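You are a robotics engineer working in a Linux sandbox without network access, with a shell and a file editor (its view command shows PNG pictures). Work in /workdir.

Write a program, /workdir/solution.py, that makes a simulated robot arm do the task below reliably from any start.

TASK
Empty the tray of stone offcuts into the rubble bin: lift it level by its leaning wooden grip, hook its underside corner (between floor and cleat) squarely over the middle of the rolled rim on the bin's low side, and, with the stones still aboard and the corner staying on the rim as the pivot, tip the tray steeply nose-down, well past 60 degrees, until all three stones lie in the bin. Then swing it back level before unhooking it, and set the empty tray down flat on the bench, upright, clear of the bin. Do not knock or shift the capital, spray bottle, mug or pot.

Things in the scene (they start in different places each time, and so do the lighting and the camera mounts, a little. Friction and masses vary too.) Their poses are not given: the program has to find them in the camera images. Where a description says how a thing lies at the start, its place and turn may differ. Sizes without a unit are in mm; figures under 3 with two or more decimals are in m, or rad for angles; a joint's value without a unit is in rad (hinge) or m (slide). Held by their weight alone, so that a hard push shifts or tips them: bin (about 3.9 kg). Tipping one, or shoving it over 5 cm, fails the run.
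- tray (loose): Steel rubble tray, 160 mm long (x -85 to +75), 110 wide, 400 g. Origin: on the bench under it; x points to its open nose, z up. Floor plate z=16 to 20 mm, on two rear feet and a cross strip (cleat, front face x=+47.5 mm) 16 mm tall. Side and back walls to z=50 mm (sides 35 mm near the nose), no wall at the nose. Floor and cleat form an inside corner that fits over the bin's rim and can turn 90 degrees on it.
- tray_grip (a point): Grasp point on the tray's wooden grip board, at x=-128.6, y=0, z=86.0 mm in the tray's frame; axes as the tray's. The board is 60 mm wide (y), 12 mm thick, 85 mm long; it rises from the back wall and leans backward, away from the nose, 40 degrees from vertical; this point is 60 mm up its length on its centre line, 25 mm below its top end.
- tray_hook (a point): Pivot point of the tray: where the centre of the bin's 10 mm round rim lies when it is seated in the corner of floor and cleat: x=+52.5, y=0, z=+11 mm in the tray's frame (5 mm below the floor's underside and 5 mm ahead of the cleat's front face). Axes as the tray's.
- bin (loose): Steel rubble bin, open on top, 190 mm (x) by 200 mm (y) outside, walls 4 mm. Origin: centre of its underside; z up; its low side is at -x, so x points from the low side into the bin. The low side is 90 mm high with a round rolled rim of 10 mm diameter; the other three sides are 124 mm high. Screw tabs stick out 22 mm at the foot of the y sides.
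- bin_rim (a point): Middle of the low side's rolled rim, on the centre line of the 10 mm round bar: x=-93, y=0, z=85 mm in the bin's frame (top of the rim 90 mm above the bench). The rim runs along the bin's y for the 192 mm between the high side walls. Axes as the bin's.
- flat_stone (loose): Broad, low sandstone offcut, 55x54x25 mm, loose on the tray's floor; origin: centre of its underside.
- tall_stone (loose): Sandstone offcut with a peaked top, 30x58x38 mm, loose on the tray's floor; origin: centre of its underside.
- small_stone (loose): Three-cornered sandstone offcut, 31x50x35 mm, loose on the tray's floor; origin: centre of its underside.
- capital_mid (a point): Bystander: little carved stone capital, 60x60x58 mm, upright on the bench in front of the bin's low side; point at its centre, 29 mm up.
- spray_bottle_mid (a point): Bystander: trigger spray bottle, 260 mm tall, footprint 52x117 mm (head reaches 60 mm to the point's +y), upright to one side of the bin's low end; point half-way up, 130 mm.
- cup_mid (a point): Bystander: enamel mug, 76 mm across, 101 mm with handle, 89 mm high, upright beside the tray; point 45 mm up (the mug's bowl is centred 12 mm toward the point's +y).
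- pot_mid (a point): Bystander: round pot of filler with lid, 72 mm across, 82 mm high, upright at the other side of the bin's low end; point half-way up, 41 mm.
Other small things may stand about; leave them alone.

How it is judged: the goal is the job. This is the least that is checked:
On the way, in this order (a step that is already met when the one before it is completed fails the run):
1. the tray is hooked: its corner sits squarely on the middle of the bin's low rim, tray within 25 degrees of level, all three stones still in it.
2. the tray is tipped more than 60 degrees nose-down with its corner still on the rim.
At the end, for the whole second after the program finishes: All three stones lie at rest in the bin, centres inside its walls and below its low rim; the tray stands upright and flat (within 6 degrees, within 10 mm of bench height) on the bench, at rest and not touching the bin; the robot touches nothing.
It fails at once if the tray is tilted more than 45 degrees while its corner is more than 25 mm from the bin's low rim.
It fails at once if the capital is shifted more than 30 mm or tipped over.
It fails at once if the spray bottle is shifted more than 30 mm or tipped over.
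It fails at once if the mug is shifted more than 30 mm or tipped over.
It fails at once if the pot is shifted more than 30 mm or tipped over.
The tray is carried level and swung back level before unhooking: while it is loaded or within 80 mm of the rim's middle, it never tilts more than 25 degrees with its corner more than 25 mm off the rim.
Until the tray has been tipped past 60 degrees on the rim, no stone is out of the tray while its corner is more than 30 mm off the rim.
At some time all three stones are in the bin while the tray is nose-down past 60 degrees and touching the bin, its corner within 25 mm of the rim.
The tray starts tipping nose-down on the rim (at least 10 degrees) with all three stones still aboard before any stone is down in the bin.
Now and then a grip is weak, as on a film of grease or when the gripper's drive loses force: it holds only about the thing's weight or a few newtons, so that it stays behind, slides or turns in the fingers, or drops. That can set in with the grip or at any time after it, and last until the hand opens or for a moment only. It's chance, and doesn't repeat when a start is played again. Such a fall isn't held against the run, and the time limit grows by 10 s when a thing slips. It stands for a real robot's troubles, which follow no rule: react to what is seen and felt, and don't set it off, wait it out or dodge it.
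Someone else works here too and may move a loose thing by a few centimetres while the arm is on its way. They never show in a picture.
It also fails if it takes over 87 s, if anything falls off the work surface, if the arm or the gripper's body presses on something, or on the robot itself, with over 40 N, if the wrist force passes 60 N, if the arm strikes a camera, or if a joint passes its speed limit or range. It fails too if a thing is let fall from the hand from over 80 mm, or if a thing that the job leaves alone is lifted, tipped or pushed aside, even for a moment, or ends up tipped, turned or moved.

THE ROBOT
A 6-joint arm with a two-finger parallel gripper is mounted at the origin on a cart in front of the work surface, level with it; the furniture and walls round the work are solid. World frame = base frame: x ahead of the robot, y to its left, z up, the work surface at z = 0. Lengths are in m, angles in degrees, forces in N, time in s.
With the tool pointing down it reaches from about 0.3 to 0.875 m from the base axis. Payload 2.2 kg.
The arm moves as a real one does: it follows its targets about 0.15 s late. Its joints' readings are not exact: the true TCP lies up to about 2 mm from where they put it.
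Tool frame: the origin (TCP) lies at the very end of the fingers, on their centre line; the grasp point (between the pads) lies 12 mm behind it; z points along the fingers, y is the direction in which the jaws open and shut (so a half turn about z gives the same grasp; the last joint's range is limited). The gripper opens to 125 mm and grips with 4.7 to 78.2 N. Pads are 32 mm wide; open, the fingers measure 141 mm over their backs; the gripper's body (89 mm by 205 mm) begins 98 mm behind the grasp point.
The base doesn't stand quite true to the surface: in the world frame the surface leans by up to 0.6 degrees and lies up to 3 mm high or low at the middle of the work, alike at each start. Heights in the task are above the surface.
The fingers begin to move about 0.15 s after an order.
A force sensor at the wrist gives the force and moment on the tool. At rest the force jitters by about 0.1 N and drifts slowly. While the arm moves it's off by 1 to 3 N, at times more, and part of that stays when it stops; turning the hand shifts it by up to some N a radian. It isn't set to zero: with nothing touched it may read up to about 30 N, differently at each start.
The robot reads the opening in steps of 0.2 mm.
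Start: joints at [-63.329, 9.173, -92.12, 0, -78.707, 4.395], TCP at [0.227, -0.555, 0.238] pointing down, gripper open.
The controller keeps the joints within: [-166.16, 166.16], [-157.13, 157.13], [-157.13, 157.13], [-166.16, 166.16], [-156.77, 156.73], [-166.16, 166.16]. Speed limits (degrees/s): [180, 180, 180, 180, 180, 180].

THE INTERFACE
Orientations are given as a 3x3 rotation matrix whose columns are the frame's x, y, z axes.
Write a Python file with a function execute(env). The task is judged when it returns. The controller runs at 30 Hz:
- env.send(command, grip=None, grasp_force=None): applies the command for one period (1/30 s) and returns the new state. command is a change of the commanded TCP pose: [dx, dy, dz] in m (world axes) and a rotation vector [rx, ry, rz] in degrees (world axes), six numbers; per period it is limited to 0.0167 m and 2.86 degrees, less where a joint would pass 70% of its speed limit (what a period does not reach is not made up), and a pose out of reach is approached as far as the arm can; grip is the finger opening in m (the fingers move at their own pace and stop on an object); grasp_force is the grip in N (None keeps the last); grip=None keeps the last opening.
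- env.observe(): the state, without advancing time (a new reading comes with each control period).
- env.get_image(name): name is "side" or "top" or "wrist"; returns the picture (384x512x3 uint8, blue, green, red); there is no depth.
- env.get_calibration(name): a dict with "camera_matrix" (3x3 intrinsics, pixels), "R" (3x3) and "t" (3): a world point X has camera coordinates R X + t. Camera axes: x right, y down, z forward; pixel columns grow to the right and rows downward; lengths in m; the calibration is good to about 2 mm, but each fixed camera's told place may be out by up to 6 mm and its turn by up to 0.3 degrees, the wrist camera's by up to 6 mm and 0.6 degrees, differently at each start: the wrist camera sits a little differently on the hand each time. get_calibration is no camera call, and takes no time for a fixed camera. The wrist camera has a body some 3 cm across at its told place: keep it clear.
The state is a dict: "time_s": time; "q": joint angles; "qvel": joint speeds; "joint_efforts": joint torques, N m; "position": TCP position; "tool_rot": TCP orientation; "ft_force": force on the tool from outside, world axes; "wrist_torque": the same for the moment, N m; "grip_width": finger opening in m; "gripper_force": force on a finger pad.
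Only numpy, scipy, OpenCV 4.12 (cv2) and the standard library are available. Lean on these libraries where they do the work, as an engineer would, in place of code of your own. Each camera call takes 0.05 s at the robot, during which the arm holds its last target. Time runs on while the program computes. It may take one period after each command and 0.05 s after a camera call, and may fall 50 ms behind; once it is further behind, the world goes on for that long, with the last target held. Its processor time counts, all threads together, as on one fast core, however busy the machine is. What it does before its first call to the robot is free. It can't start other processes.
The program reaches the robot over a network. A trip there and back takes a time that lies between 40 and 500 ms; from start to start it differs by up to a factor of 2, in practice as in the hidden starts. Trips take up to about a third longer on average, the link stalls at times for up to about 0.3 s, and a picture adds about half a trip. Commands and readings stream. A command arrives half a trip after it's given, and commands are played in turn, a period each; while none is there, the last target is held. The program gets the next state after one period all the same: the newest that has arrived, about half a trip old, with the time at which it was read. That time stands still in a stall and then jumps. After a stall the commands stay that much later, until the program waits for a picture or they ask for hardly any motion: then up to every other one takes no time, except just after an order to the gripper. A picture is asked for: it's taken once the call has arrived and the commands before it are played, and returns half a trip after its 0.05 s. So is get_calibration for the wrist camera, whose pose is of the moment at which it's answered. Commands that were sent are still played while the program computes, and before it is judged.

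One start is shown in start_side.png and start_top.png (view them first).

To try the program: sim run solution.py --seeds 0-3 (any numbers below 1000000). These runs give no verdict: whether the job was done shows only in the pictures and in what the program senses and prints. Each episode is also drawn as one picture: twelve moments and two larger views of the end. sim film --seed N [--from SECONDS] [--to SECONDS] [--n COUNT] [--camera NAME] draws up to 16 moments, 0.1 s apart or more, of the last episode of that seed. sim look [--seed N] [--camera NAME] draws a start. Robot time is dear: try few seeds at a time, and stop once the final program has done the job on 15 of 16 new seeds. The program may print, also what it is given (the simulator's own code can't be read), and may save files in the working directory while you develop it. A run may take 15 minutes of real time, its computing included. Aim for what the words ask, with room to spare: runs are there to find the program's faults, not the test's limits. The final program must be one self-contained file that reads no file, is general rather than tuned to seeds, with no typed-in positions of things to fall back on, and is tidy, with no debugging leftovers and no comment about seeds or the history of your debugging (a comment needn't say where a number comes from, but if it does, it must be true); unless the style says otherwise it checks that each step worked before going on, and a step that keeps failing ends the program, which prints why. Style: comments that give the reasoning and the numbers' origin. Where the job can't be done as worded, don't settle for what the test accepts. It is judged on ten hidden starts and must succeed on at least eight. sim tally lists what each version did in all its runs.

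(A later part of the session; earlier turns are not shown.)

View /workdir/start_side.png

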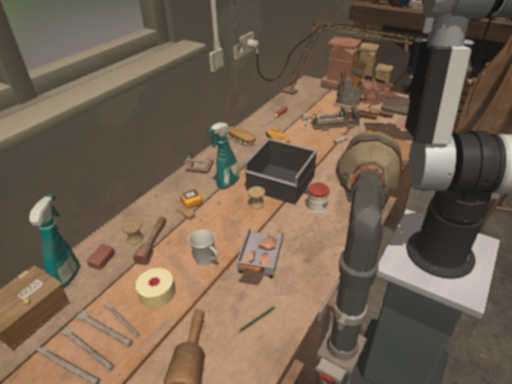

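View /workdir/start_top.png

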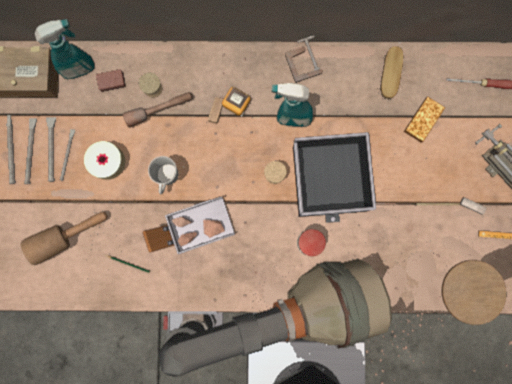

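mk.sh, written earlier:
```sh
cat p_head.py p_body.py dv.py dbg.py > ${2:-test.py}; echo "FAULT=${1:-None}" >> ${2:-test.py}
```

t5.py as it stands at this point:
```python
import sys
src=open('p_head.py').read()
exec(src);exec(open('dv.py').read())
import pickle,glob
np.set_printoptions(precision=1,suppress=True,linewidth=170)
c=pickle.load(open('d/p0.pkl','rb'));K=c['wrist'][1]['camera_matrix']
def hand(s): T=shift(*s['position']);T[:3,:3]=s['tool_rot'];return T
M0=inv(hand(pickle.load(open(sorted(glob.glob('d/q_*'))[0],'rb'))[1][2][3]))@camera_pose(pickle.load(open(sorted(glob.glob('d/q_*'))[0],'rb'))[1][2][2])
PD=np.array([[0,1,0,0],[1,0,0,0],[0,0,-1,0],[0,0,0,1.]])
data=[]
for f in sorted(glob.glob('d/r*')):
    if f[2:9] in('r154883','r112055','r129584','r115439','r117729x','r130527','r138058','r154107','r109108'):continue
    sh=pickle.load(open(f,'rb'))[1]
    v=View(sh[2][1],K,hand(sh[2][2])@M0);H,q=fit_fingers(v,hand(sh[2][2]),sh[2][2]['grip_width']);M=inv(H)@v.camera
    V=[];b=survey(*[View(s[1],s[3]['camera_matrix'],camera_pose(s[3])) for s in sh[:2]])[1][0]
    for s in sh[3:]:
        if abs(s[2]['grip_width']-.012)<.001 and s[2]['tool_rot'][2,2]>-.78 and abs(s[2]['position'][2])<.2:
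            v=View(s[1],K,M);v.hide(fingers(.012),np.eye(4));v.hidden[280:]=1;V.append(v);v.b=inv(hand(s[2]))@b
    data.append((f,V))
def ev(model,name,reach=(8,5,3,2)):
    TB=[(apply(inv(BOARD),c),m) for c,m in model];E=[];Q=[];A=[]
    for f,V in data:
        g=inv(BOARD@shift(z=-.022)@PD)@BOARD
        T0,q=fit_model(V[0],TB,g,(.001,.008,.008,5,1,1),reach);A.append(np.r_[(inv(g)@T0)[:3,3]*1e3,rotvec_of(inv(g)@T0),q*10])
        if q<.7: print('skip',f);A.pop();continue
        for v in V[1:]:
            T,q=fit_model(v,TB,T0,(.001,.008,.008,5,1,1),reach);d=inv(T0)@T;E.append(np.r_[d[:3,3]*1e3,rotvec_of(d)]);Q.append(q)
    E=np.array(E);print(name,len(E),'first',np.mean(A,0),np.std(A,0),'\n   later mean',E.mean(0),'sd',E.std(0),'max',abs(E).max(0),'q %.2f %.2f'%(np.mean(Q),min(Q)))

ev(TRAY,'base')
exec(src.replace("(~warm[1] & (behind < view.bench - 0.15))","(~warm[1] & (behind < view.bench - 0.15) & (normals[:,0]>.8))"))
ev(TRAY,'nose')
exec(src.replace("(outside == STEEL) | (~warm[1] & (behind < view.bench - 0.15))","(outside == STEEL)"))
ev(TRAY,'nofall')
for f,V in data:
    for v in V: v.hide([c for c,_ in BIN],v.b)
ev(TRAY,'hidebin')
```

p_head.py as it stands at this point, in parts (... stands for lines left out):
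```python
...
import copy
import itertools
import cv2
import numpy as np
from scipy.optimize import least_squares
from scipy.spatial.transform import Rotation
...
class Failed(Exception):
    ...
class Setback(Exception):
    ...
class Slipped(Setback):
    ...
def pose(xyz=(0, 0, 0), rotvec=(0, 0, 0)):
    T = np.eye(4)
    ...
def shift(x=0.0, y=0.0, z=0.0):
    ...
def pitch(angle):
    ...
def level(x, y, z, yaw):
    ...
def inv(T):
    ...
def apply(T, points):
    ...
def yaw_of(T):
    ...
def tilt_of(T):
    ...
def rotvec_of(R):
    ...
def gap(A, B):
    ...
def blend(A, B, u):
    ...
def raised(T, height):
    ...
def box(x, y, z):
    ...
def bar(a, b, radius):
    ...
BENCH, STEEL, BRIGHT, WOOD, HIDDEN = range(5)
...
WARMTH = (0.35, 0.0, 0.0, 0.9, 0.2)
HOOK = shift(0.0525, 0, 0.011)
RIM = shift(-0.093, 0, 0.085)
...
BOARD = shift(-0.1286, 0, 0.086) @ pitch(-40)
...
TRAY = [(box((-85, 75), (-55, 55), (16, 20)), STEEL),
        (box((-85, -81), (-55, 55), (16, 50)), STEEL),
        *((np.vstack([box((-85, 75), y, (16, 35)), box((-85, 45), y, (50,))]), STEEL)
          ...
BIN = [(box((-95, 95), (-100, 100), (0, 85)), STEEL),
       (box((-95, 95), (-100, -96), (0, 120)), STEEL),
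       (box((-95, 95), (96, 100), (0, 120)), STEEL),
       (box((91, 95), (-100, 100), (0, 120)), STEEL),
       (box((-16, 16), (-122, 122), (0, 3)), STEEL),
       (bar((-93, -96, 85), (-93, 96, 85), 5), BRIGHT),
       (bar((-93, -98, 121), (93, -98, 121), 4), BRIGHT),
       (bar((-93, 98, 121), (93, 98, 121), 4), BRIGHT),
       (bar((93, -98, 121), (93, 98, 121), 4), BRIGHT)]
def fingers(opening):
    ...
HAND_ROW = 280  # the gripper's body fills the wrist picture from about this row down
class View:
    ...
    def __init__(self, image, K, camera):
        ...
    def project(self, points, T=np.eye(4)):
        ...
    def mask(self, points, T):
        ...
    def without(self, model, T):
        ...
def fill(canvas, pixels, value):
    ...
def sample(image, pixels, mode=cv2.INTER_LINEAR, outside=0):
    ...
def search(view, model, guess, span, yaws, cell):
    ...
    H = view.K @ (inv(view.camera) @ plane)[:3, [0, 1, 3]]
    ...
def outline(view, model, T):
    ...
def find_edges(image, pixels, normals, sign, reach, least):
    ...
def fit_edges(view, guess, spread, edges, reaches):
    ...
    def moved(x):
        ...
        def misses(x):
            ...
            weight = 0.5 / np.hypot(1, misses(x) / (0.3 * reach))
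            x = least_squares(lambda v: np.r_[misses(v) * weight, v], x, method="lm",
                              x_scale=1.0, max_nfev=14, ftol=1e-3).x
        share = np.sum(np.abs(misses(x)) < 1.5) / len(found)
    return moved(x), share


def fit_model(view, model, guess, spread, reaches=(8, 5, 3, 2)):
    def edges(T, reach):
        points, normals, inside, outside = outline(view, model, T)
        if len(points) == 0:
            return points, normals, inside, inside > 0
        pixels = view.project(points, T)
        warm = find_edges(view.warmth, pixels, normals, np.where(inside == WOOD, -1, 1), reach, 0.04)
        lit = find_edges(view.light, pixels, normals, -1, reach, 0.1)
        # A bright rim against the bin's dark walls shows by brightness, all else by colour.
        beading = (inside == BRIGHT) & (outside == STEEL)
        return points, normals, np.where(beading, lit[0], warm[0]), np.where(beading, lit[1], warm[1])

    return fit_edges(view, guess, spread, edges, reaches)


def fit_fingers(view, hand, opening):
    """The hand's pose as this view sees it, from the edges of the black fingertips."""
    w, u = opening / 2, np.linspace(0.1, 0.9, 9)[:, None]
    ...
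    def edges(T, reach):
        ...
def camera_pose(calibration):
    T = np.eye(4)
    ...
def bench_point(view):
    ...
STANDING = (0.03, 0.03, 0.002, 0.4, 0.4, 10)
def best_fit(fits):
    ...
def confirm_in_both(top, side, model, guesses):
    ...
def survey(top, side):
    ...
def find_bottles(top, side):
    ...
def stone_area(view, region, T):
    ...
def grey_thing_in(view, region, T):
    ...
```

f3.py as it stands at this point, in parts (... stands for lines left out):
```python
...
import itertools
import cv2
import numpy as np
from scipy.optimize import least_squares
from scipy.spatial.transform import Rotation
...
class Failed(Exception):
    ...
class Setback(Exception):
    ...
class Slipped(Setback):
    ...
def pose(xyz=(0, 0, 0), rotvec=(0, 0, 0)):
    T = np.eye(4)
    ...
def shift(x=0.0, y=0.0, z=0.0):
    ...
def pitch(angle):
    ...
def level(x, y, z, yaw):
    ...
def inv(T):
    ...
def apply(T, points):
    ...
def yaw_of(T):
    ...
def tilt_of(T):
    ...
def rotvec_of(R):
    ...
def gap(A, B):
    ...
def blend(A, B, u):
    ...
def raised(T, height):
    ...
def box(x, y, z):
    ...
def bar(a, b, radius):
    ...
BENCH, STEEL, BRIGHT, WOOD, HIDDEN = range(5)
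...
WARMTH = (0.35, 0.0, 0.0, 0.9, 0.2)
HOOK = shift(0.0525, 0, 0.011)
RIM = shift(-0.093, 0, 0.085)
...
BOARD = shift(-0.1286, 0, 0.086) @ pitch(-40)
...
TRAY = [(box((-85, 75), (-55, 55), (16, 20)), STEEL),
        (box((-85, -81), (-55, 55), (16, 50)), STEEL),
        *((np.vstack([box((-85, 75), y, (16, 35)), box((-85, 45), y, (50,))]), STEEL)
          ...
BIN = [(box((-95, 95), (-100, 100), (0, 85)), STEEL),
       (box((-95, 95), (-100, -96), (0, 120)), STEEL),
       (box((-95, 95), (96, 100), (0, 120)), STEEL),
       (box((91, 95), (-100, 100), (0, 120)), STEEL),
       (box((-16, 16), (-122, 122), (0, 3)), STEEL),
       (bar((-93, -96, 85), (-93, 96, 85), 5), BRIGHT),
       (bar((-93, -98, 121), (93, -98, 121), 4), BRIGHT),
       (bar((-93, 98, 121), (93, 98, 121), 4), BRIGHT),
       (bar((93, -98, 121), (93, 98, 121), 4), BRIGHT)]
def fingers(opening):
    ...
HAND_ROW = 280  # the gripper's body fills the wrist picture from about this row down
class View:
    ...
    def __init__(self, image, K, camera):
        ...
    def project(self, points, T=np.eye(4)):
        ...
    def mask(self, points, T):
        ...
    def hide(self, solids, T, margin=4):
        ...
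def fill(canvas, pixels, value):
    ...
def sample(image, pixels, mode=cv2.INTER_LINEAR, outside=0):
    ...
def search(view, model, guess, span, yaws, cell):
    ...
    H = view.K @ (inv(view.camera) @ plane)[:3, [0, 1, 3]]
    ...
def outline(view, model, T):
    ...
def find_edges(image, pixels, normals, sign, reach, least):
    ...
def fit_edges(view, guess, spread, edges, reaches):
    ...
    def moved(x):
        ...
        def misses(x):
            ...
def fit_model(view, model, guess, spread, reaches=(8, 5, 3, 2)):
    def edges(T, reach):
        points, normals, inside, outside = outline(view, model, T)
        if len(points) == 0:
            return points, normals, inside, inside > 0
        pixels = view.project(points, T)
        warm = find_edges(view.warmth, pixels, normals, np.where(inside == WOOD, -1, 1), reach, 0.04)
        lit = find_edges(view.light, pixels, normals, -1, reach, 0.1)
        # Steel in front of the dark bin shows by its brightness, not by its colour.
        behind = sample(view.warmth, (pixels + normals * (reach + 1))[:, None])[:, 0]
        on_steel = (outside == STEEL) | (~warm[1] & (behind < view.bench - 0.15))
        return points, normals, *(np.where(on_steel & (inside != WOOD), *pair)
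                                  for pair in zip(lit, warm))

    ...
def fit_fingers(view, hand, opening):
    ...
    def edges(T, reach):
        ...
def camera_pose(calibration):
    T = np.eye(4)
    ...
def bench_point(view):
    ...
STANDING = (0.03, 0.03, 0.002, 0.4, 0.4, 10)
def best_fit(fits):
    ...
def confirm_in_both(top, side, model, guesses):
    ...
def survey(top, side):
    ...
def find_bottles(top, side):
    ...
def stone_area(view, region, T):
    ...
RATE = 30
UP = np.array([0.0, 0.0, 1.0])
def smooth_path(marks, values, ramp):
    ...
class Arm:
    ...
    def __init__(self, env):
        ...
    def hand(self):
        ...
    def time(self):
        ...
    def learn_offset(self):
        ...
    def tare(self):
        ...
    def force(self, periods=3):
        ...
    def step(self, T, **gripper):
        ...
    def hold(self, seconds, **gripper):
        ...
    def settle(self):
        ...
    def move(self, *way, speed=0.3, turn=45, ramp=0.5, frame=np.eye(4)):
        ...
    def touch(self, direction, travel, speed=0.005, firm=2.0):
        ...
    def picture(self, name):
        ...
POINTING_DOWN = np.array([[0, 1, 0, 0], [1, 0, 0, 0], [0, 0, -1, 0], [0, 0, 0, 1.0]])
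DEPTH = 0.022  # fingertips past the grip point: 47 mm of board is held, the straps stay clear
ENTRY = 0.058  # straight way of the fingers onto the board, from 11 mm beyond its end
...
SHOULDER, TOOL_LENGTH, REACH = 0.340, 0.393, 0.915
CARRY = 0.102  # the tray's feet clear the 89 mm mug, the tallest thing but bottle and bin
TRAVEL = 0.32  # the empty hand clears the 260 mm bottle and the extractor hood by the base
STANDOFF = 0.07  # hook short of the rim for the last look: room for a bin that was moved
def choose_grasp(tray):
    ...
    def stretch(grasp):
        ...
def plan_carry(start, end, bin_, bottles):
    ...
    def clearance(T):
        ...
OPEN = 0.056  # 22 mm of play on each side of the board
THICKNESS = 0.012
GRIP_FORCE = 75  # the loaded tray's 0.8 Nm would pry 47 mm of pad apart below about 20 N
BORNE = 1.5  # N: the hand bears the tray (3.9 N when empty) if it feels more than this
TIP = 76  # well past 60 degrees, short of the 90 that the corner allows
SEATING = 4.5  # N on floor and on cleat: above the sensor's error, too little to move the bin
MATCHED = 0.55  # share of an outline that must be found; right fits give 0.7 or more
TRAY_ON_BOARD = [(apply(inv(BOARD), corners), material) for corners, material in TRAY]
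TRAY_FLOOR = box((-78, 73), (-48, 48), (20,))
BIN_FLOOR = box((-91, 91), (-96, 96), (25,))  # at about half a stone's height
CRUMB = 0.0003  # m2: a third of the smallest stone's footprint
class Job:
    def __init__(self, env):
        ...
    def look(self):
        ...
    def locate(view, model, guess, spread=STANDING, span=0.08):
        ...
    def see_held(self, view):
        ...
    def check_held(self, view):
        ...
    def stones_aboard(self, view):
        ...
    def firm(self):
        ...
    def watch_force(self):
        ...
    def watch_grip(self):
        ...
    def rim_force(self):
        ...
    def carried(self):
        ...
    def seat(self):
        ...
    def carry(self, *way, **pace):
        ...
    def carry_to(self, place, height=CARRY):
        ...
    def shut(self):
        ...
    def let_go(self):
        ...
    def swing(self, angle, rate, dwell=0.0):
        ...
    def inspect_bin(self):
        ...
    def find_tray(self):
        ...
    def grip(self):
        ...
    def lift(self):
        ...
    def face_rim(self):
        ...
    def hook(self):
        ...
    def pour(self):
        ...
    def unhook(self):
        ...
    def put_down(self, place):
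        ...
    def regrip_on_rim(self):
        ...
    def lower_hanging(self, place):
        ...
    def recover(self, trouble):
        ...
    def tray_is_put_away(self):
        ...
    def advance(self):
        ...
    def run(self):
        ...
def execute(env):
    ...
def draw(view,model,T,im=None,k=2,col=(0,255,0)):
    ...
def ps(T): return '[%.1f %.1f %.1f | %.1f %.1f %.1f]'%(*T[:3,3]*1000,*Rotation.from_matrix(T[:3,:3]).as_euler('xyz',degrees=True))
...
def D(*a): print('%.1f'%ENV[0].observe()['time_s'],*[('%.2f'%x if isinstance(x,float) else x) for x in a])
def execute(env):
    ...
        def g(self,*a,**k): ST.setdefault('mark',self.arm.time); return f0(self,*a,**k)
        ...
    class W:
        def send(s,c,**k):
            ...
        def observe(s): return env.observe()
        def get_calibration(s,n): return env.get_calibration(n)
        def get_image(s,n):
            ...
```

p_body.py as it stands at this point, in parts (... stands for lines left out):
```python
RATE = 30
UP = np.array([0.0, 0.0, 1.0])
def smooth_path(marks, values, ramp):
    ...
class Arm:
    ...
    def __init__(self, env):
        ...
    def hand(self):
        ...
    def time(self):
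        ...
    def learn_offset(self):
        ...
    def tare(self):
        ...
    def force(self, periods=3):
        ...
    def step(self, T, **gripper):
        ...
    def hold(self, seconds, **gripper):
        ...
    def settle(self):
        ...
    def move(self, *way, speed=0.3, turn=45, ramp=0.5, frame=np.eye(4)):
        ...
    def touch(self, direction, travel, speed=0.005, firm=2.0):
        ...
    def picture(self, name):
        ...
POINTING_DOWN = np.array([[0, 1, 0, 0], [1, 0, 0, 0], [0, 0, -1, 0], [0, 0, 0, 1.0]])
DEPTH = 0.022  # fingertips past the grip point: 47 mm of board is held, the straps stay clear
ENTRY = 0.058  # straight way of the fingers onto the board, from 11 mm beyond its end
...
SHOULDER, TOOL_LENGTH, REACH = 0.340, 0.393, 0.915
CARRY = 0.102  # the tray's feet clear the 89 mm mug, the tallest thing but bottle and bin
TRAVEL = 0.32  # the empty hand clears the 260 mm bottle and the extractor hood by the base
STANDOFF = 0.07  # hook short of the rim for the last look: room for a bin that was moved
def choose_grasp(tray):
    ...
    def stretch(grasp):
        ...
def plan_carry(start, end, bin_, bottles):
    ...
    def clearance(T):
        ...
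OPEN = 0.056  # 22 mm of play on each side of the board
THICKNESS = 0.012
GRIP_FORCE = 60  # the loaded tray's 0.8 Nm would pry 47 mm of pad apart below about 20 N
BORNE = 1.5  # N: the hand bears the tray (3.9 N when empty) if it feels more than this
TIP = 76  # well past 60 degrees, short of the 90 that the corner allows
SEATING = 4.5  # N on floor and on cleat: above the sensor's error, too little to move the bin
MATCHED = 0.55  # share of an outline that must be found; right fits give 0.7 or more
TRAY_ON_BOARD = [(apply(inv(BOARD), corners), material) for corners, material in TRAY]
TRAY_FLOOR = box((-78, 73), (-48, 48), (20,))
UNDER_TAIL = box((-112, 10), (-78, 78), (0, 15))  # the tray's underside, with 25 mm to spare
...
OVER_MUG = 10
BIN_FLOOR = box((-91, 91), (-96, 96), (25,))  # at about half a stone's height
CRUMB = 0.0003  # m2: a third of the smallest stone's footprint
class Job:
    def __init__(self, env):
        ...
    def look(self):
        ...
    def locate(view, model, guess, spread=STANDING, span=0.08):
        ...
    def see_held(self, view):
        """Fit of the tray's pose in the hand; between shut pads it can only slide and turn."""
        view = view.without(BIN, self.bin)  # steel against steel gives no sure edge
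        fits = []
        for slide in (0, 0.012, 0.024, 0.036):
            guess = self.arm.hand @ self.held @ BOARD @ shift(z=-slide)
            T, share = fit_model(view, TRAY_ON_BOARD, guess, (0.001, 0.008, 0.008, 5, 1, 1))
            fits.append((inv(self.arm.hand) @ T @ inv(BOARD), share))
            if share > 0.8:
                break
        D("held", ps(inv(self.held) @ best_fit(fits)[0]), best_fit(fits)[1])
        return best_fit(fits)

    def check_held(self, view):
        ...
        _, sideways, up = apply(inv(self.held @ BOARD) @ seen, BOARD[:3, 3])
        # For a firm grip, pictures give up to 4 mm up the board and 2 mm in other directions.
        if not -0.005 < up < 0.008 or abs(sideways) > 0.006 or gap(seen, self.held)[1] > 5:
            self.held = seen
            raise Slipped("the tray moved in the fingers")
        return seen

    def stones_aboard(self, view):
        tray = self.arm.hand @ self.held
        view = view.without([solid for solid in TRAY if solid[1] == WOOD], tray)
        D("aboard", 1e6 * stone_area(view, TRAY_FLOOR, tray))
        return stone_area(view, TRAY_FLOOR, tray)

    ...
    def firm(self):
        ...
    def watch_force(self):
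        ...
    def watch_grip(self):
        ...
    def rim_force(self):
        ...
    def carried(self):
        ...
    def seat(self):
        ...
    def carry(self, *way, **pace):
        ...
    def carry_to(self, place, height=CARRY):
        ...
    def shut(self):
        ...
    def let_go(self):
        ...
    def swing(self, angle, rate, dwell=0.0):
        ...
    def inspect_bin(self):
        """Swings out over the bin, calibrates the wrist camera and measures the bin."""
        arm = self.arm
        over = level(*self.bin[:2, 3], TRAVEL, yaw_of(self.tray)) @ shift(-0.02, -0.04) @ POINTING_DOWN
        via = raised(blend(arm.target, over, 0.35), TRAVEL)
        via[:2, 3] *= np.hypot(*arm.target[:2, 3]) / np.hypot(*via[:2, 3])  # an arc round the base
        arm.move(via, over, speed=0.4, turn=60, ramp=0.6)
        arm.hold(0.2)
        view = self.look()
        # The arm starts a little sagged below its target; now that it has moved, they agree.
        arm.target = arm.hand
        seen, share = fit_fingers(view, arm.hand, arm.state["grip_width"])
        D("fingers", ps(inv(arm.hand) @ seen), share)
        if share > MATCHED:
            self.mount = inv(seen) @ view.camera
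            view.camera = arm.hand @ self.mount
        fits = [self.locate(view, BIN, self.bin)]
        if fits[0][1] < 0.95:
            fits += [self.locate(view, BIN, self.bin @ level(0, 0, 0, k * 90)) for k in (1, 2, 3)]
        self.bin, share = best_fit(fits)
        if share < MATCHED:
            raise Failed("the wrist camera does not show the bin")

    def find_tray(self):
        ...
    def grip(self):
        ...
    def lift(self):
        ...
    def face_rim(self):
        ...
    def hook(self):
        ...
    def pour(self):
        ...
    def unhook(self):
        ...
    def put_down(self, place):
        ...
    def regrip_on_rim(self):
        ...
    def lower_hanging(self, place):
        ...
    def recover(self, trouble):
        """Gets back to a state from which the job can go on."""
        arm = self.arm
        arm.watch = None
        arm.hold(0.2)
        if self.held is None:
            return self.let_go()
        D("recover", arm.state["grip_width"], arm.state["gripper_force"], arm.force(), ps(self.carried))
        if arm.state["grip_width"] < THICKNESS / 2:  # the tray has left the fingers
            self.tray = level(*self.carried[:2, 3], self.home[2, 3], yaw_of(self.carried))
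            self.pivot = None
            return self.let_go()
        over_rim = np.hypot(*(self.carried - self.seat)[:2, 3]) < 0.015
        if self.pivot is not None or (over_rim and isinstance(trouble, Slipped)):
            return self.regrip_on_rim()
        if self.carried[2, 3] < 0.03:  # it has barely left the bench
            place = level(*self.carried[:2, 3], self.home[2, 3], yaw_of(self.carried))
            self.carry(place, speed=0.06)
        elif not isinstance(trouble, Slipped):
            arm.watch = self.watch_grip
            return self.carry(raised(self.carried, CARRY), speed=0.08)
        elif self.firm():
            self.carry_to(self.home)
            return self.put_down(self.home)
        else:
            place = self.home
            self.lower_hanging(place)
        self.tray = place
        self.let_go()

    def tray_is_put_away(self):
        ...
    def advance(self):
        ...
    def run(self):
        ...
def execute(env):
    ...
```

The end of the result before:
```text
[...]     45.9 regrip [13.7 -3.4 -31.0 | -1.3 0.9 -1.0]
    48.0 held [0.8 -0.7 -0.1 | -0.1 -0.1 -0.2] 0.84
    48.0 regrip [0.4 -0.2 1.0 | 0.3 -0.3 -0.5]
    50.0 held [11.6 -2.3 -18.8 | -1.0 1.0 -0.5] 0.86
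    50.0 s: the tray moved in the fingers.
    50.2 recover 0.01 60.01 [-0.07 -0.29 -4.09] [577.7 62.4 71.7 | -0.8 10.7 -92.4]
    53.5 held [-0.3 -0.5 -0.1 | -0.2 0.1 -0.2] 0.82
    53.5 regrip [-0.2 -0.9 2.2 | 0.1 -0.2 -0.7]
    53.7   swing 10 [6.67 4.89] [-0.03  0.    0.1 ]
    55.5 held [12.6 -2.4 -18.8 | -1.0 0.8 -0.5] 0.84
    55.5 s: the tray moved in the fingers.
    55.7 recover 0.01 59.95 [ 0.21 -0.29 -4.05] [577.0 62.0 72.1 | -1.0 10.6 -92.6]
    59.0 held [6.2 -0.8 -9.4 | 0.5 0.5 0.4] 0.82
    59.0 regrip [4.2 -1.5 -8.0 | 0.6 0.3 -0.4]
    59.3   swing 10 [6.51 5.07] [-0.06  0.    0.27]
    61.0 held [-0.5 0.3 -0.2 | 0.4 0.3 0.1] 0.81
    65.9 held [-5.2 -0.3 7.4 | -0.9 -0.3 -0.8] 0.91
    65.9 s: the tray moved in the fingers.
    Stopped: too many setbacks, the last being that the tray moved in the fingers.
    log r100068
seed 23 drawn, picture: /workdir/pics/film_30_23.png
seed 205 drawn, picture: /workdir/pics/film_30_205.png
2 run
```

```bash
cd /workdir; cat > t5.py <<'E'
src=open('p_head.py').read()
exec(src);exec(open('dv.py').read())
import pickle,glob
np.set_printoptions(precision=1,suppress=True,linewidth=170)
c=pickle.load(open('d/p0.pkl','rb'));K=c['wrist'][1]['camera_matrix']
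def hand(s): T=shift(*s['position']);T[:3,:3]=s['tool_rot'];return T
q0=pickle.load(open(sorted(glob.glob('d/q_*'))[0],'rb'))[1][2];M0=inv(hand(q0[3]))@camera_pose(q0[2])
PD=np.array([[0,1,0,0],[1,0,0,0],[0,0,-1,0],[0,0,0,1.]])
data=[]
for f in sorted(glob.glob('d/r*')):
    if f[2:9] in('r154883',):continue
    log,sh=pickle.load(open(f,'rb'))
    v=View(sh[2][1],K,hand(sh[2][2])@M0);H,q=fit_fingers(v,hand(sh[2][2]),sh[2][2]['grip_width']);M=inv(H)@v.camera
    closes=[l[2]['time_s'] for l in log if l[1].get('grip')==0]
    G={}
    for s in sh[3:]:
        if abs(s[2]['grip_width']-.012)<.001 and s[2]['position'][2]<.2:
            v=View(s[1],K,M);v.hidden[280:]=1;v=v.without(fingers(.012),np.eye(4));v.t=s[2]['time_s']
            G.setdefault(sum(t<v.t for t in closes),[]).append(v)
    data.append((f,G[min(G)]))
TB=[(apply(inv(BOARD),c),m) for c,m in TRAY];SP=(.001,.008,.008,5,1,1)
def ev(name):
    E=[];Q=[];false=[];tp={.01:[],.02:[],.03:[]}
    for f,V in data:
        T0,q=best_fit(fit_model(V[0],TB,inv(BOARD@pose(rotvec=(l,0,0))@shift(z=-.022)@PD)@BOARD,SP) for l in (0,-8,8))
        for v in V[1:]:
            F=[fit_model(v,TB,T0@shift(z=-s),SP) for s in (0,.012,.024,.036)]
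            d=inv(T0)@F[0][0];E.append(np.r_[d[:3,3]*1e3,rotvec_of(d)]);Q.append(F[0][1])
            o=[q for T,q in F[1:] if gap(T,T0)[0]>.005];false.append(max(o,default=0)-F[0][1])
            for s in tp:
                F=[fit_model(v,TB,T0@shift(z=s-k),SP) for k in (0,.012,.024,.036)]
                T,q=F[0]
                for T2,q2 in F[1:]:
                    if q2>q+.1:T,q=T2,q2
                tp[s].append(gap(T,T0)[0]*1e3)
    E=np.array(E);print(name,len(E),'mean',E.mean(0),'sd',E.std(0),'min',E.min(0),'max',E.max(0),'q %.2f %.2f'%(np.mean(Q),min(Q)),'\n  false',np.sort(false)[-6:]*100,'tp err',{s:np.percentile(x,[50,90,100]) for s,x in tp.items()})
ev('plain')
a="        beading = (inside == BRIGHT) & (outside == STEEL)\n"
b=a+"""        behind = sample(view.warmth, (pixels + normals * (reach + 1))[:, None])[:, 0]
        grey = ~warm[1] & (behind < view.bench - 0.15) & (inside == STEEL)
        beading |= grey
"""
exec(src.replace(a,b));ev('base')
exec(src.replace(a,b+"""        keep = ~(grey & (normals[:, 1] < -0.5))
        return points[keep], normals[keep], np.where(beading, lit[0], warm[0])[keep], np.where(beading, lit[1], warm[1])[keep]
"""));ev('not top')
E
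OMP_NUM_THREADS=1 OPENBLAS_NUM_THREADS=1 python3 t5.py; python3 pl.py r131358 12 34
```

View /workdir/pics/film_31_208.png

```text
plain 48 mean [ 0.1 -0.2  1.4  0.1 -0.  -0. ] sd [0.1 0.9 1.1 0.5 0.2 0.1] min [-0.1 -3.  -1.3 -1.4 -0.5 -0.2] max [0.4 2.9 3.8 2.4 0.4 0.2] q 0.51 0.18 
  false [ 8.1  8.7  8.8  8.9  9.6 10.5] tp err {0.01: array([ 6. , 10.1, 24.9]), 0.02: array([15.1, 19.2, 23.7]), 0.03: array([25.2, 28.7, 35.7])}
base 48 mean [ 0.1  0.9  1.7 -0.6 -0.1 -0. ] sd [0.2 1.4 1.3 0.9 0.2 0.1] min [-0.2 -2.3 -0.9 -2.3 -0.5 -0.3] max [0.5 3.3 4.5 0.8 0.4 0.4] q 0.91 0.76 
  false [ 3.   4.   4.3  5.   6.  10.2] tp err {0.01: array([4.4, 5.7, 6.6]), 0.02: array([ 6.3,  8.3, 10.2]), 0.03: array([ 8.5, 12.1, 14.8])}
not top 48 mean [ 0.2  0.1  2.  -0.1 -0.1  0. ] sd [0.1 0.7 0.9 0.4 0.2 0.1] min [-0.1 -1.7  0.4 -1.2 -0.5 -0.3] max [0.5 2.6 4.4 0.9 0.4 0.4] q 0.95 0.81 
  false [-6.1 -5.3 -4.7 -2.4 -1.4  6.8] tp err {0.01: array([4.3, 5.6, 6.7]), 0.02: array([6.5, 7.7, 9.3]), 0.03: array([ 8.3, 11.8, 12.7])}
```

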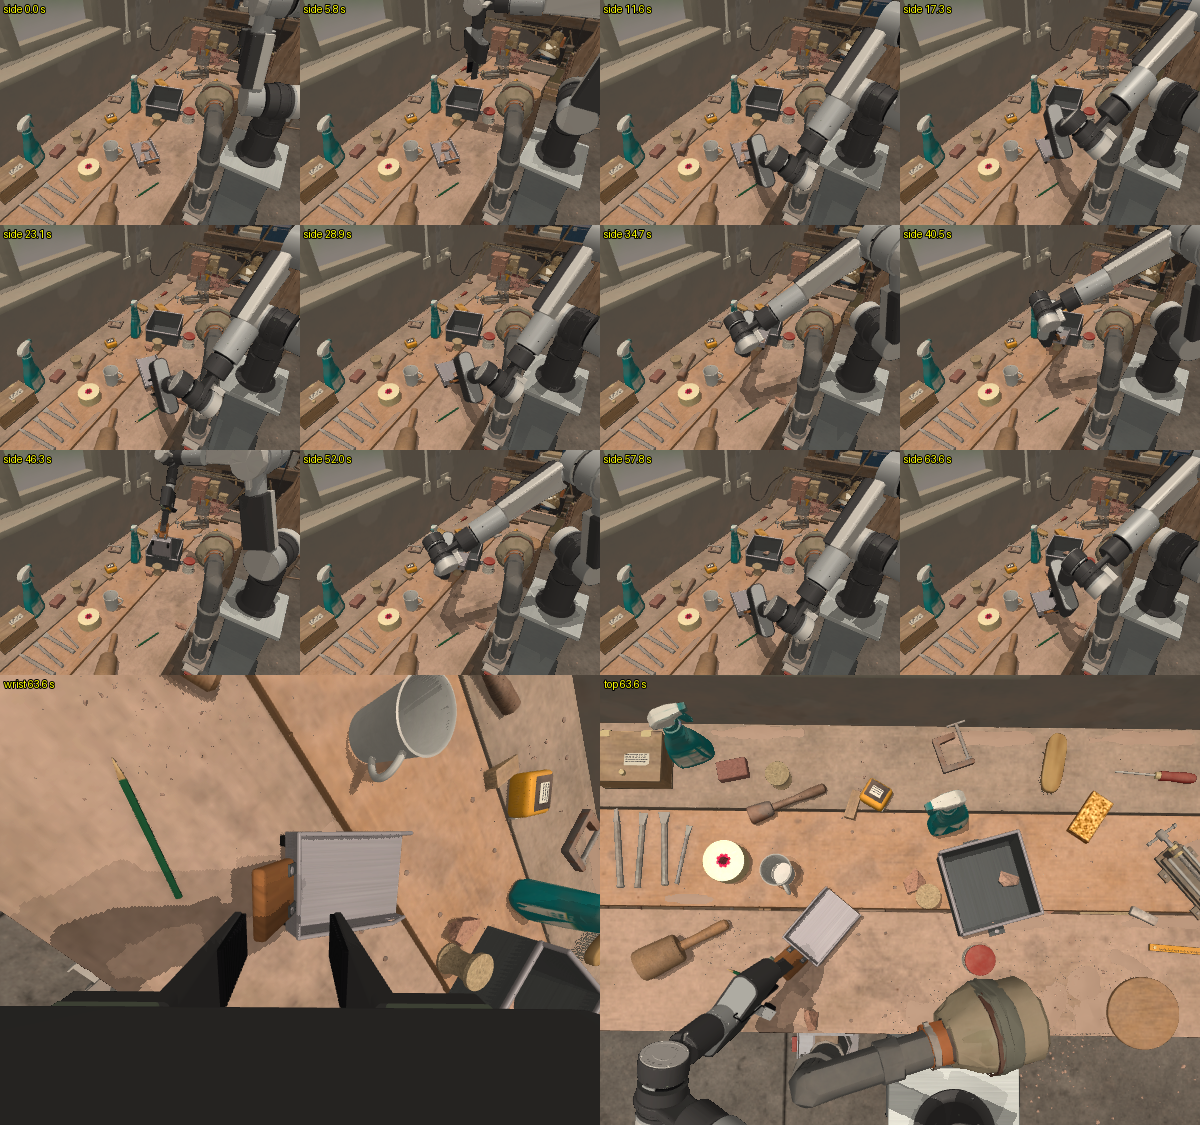

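```bash
cd /workdir; python3 - <<'E'
def rep(a,b):
    global s
    assert s.count(a)==1,(a,s.count(a))
    s=s.replace(a,b)
s=open('p_head.py').read()
a=s.index("        # A bright rim against the bin's");b=s.index("    return fit_edges(view, guess, spread, edges, reaches)")
s=s[:a]+'''        # Steel in front of the dark bin shows by brightness rather than colour, but not the
        # shaded wall that the wrist camera sees at the top of the tray, which is left out.
        behind = sample(view.warmth, (pixels + normals * (reach + 1))[:, None])[:, 0]
        on_grey = in_hand & (inside == STEEL) & ~warm[1] & (behind < view.bench - 0.15)
        by_light = on_grey | ((inside == BRIGHT) & (outside == STEEL))
        keep = ~(on_grey & (normals[:, 1] < -0.5))
        offset, found = (np.where(by_light, *pair) for pair in zip(lit, warm))
        return points[keep], normals[keep], offset[keep], found[keep]

'''+s[b:]
rep("def fit_model(view, model, guess, spread, reaches=(8, 5, 3, 2)):\n","def fit_model(view, model, guess, spread, reaches=(8, 5, 3, 2), in_hand=False):\n    \"\"\"Fits a model's outlines to a view, looking for edges ever fewer pixels away.\"\"\"\n")
open('p_head.py','w').write(s)
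s=open('p_body.py').read()
a=s.index("        view = view.without(BIN, self.bin)  # steel");b=s.index("    def stones_aboard")
s=s[:a]+'''        def fit(held):
            T, share = fit_model(view, TRAY_ON_BOARD, self.arm.hand @ held @ BOARD,
                                 (0.001, 0.008, 0.008, 5, 1, 1), in_hand=True)
            return inv(self.arm.hand) @ T @ inv(BOARD), share

        best = fit(self.held)
        if best[1] < 0.8:
            slid = best_fit(fit(self.held @ BOARD @ shift(z=-d) @ inv(BOARD)) for d in (0.015, 0.03))
            if slid[1] > best[1] + 0.15:
                best = slid
        # A slide runs nearly along the line of sight, so one fit takes up only part of it.
        if gap(best[0], self.held)[0] > 0.006:
            best = fit(fit(best[0])[0])
        D("held", ps(inv(self.held) @ best[0]), best[1])
        return best

    def check_held(self, view):
        """Returns the tray's pose in the hand as seen, unless it has slipped."""
        seen, share = self.see_held(view)
        if share < MATCHED:
            return self.held  # the picture tells nothing; the fingers and the weight still do
        _, sideways, up = apply(inv(self.held @ BOARD) @ seen, BOARD[:3, 3])
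        # For a firm grip, pictures give up to 5 mm up the board and 3 mm in other directions.
        if not -0.005 < up < 0.01 or abs(sideways) > 0.006 or gap(seen, self.held)[1] > 5:
            self.held = seen
            raise Slipped("the tray moved in the fingers")
        return seen

'''+s[b:]
rep("        arm.hold(0.2)\n        push","        arm.hold(0.4)  # lets the fingers shut if the board has left them\n        push")
open('p_body.py','w').write(s)
E
cat > fin.sh <<'E'
cat p_head.py p_body.py | grep -v -E '^\s*(D\(|if len\(self.arm.readings\) % 30)' > solution.py
E
sh mk.sh; sim run test.py --seeds 23,302,400-403 | grep -v -e via -e fingers\ \\[ -e survey -e swing
```

```text
seed 23: ran (43.54 s, 0.31 s of it while the program computed)
  peaks (forces smoothed over 0.04 s; joint_speed as a share of its limit): {'wrist_N': 7.75, 'joint_speed': 0.28}
  printed:
    4.0 bin [576.4 -77.5 -1.5 | 0.0 -0.0 -91.4] 1.00
    7.0 tray [477.4 231.9 0.4 | 0.0 0.2 -99.6] 0.85
    9.2 tray [477.3 232.5 0.4 | 0.0 0.2 -99.8] 0.86
    11.4 held [-1.7 -0.6 0.9 | -0.7 0.3 -0.6] 0.93
    11.6 load [ 0.1  -0.13 -5.97]
    14.3 held [-0.8 0.2 1.9 | 0.1 -0.2 0.4] 0.93
    14.3 bin [575.8 -78.9 -0.5 | -0.0 0.1 -91.7] 0.97
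    20.6 hooked [-1.27  0.    1.36] [ 0.1  -0.13 -5.97] 10
    26.7 aboard 0.00
    26.7 in bin 5559.08 [6.1  1.43]
    31.4 held [-0.9 -0.4 1.7 | 0.0 -0.0 0.0] 0.96
    36.3 held [-0.3 -0.5 0.6 | -0.0 0.0 -0.2] 0.96
    38.6 down [477.3 232.5 3.0 | 0.0 0.0 -99.8]
    42.1 tray [477.7 231.0 0.5 | -0.1 0.1 -99.7] 0.84
    Done: the tray is emptied into the bin and stands on the bench.
    log r100068
seed 302: ran (45.36 s, 0.66 s of it while the program computed)
  peaks (forces smoothed over 0.04 s; joint_speed as a share of its limit): {'wrist_N': 15.16, 'joint_speed': 0.34}
  printed:
    4.9 bin [581.8 -71.6 -1.8 | 0.1 -0.0 -73.7] 1.00
    8.0 tray [449.2 187.1 -0.4 | 0.1 0.3 -61.7] 0.91
    10.4 tray [449.4 188.0 -0.4 | 0.0 0.2 -62.0] 0.89
    12.9 held [-1.9 1.1 1.8 | 0.2 0.2 -0.2] 0.94
    13.0 load [ 0.12 -0.13 -5.57]
    15.5 held [-0.8 0.2 1.9 | -0.1 -0.2 0.0] 0.94
    15.6 bin [582.4 -73.9 -0.5 | -0.0 0.0 -73.6] 0.96
    21.5 hooked [-1.04  0.    1.22] [ 0.12 -0.13 -5.57] 0.00
    28.3 aboard 0.00
    28.3 in bin 6099.71 [ 4.19 -1.07]
    33.5 held [-1.2 0.1 1.5 | -0.3 0.1 -0.1] 0.96
    38.0 held [-1.3 0.3 1.5 | 0.2 0.1 -0.0] 1.00
    40.3 down [449.4 188.0 3.4 | 0.0 0.0 -62.0]
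    43.9 tray [450.8 184.4 -1.0 | 0.0 0.3 -61.9] 0.90
    Done: the tray is emptied into the bin and stands on the bench.
    log r117729
seed 400: ran (47.86 s, 0.65 s of it while the program computed)
  peaks (forces smoothed over 0.04 s; joint_speed as a share of its limit): {'wrist_N': 12.59, 'joint_speed': 0.3}
  printed:
    5.0 bin [547.9 -80.1 -1.9 | 0.1 -0.0 -80.7] 1.00
    8.3 tray [490.9 221.6 -0.7 | -0.0 0.2 -86.4] 0.85
    10.8 tray [490.3 221.5 -0.7 | 0.0 0.2 -86.2] 0.87
    13.4 held [-1.4 -0.9 0.5 | 0.0 0.3 -0.1] 0.92
    13.6 load [ 0.28 -0.09 -6.83]
    16.2 held [-1.8 0.5 2.2 | 0.2 0.0 0.3] 0.90
    16.3 bin [547.9 -82.3 -2.2 | 0.1 0.4 -80.7] 0.97
    23.1 hooked [ 0.53 -0.   -0.1 ] [ 0.28 -0.09 -6.83] 0.00
    30.0 aboard 0.00
    30.0 in bin 5409.64 [ 5.03 -1.05]
    35.3 held [-1.0 0.2 1.0 | 0.3 0.1 0.2] 0.94
    39.9 held [-0.7 -0.2 0.7 | 0.2 0.1 -0.1] 0.99
    42.7 down [490.3 221.5 1.6 | -0.0 -0.0 -86.2]
    46.4 tray [490.5 220.0 -1.4 | -0.0 0.2 -86.5] 0.82
    Done: the tray is emptied into the bin and stands on the bench.
    log r155168
seed 401: ran (44.55 s, 0.56 s of it while the program computed)
  peaks (forces smoothed over 0.04 s; joint_speed as a share of its limit): {'wrist_N': 12.05, 'joint_speed': 0.33}
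  printed:
    4.4 bin [553.7 -69.1 -1.8 | 0.1 0.0 -59.1] 1.00
    7.4 tray [464.2 186.8 -0.9 | -0.0 0.3 -76.9] 0.72
    9.7 tray [462.8 186.5 -0.9 | 0.0 0.3 -77.1] 0.87
    12.1 held [-1.9 -0.8 0.8 | -0.2 0.4 0.0] 0.93
    12.2 load [-0.01 -0.06 -5.42]
    14.6 held [-0.4 -0.7 0.8 | -0.6 -0.0 -0.3] 0.93
    14.7 bin [556.6 -70.6 -2.1 | -0.0 0.2 -58.9] 0.97
    21.0 hooked [-0.07 -0.   -0.09] [-0.01 -0.06 -5.42] 0.00
    27.7 aboard 0.00
    27.7 in bin 5817.76 [1.33 0.11]
    32.9 held [-0.8 0.6 1.5 | 0.1 -0.0 0.3] 0.93
    37.3 held [-1.4 0.8 1.9 | 0.4 0.1 0.2] 0.98
    39.6 down [462.8 186.5 3.0 | -0.0 0.0 -77.1]
    43.1 tray [464.0 184.1 -1.6 | 0.0 0.3 -76.9] 0.79
    Done: the tray is emptied into the bin and stands on the bench.
    log r109573
seed 402: ran (45.98 s, 0.32 s of it while the program computed)
  peaks (forces smoothed over 0.04 s; joint_speed as a share of its limit): {'wrist_N': 9.6, 'joint_speed': 0.31}
  printed:
    4.3 bin [552.6 -53.9 -2.2 | 0.1 0.0 -83.4] 0.99
    7.5 tray [473.4 319.4 -0.6 | 0.0 0.4 -68.3] 0.86
    9.8 tray [472.7 319.4 -0.6 | 0.1 0.3 -68.3] 0.86
    12.1 held [0.2 0.2 -2.1 | 0.5 0.5 0.3] 0.93
    12.2 load [-0.02 -0.06 -6.79]
    15.2 held [-1.1 0.2 2.0 | -0.3 -0.1 -0.1] 0.94
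    15.3 bin [553.2 -57.6 -2.6 | 0.2 0.3 -83.3] 0.95
    21.7 hooked [ 0.68 -0.    0.14] [-0.02 -0.06 -6.79] 0.00
    28.4 aboard 0.00
    28.4 in bin 5897.11 [ 3.21 -1.2 ]
    33.6 held [-0.4 0.5 0.6 | -0.1 0.0 -0.0] 0.96
    38.5 held [-0.5 0.3 0.5 | 0.2 0.1 0.1] 0.99
    41.0 down [472.7 319.4 2.3 | -0.0 0.0 -68.3]
    44.5 tray [473.4 318.6 -0.9 | -0.0 0.1 -68.7] 0.82
    Done: the tray is emptied into the bin and stands on the bench.
    log r113527
seed 403: ran (45.03 s, 0.6 s of it while the program computed)
  peaks (forces smoothed over 0.04 s; joint_speed as a share of its limit): {'wrist_N': 10.66, 'joint_speed': 0.33}
  printed:
    4.3 bin [548.3 -48.2 -2.4 | 0.0 -0.1 -60.0] 1.00
    7.3 tray [518.7 236.0 -0.4 | -0.0 0.3 -63.8] 0.87
    9.5 tray [517.4 236.0 -0.4 | 0.0 0.0 -63.8] 0.88
    11.8 held [0.0 -0.9 0.0 | -0.2 0.1 0.2] 0.96
    12.0 load [-0.12 -0.11 -6.3 ]
    14.6 held [-1.0 0.2 1.2 | -0.4 0.0 -0.2] 0.96
    14.7 bin [551.1 -50.5 -0.9 | 0.0 -0.1 -59.6] 0.97
    21.0 hooked [ 0.73  0.   -0.28] [-0.12 -0.11 -6.3 ] 0.00
    27.7 aboard 0.00
    27.7 in bin 6261.46 [ 2.55 -0.41]
    32.9 held [-1.8 1.0 2.4 | -0.1 -0.0 -0.0] 0.94
    37.4 held [-0.4 0.8 0.7 | 0.1 0.0 0.3] 0.95
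    40.1 down [517.4 236.0 0.2 | -0.0 0.0 -63.8]
    43.6 tray [519.2 236.7 -0.7 | 0.0 0.2 -63.9] 0.85
    Done: the tray is emptied into the bin and stands on the bench.
    log r115728
seed 23 drawn, picture: /workdir/pics/film_37_23.png
seed 302 drawn, picture: /workdir/pics/film_37_302.png
seed 400 drawn, picture: /workdir/pics/film_37_400.png
seed 401 drawn, picture: /workdir/pics/film_37_401.png
seed 402 drawn, picture: /workdir/pics/film_37_402.png
seed 403 drawn, picture: /workdir/pics/film_37_403.png
6 run
```

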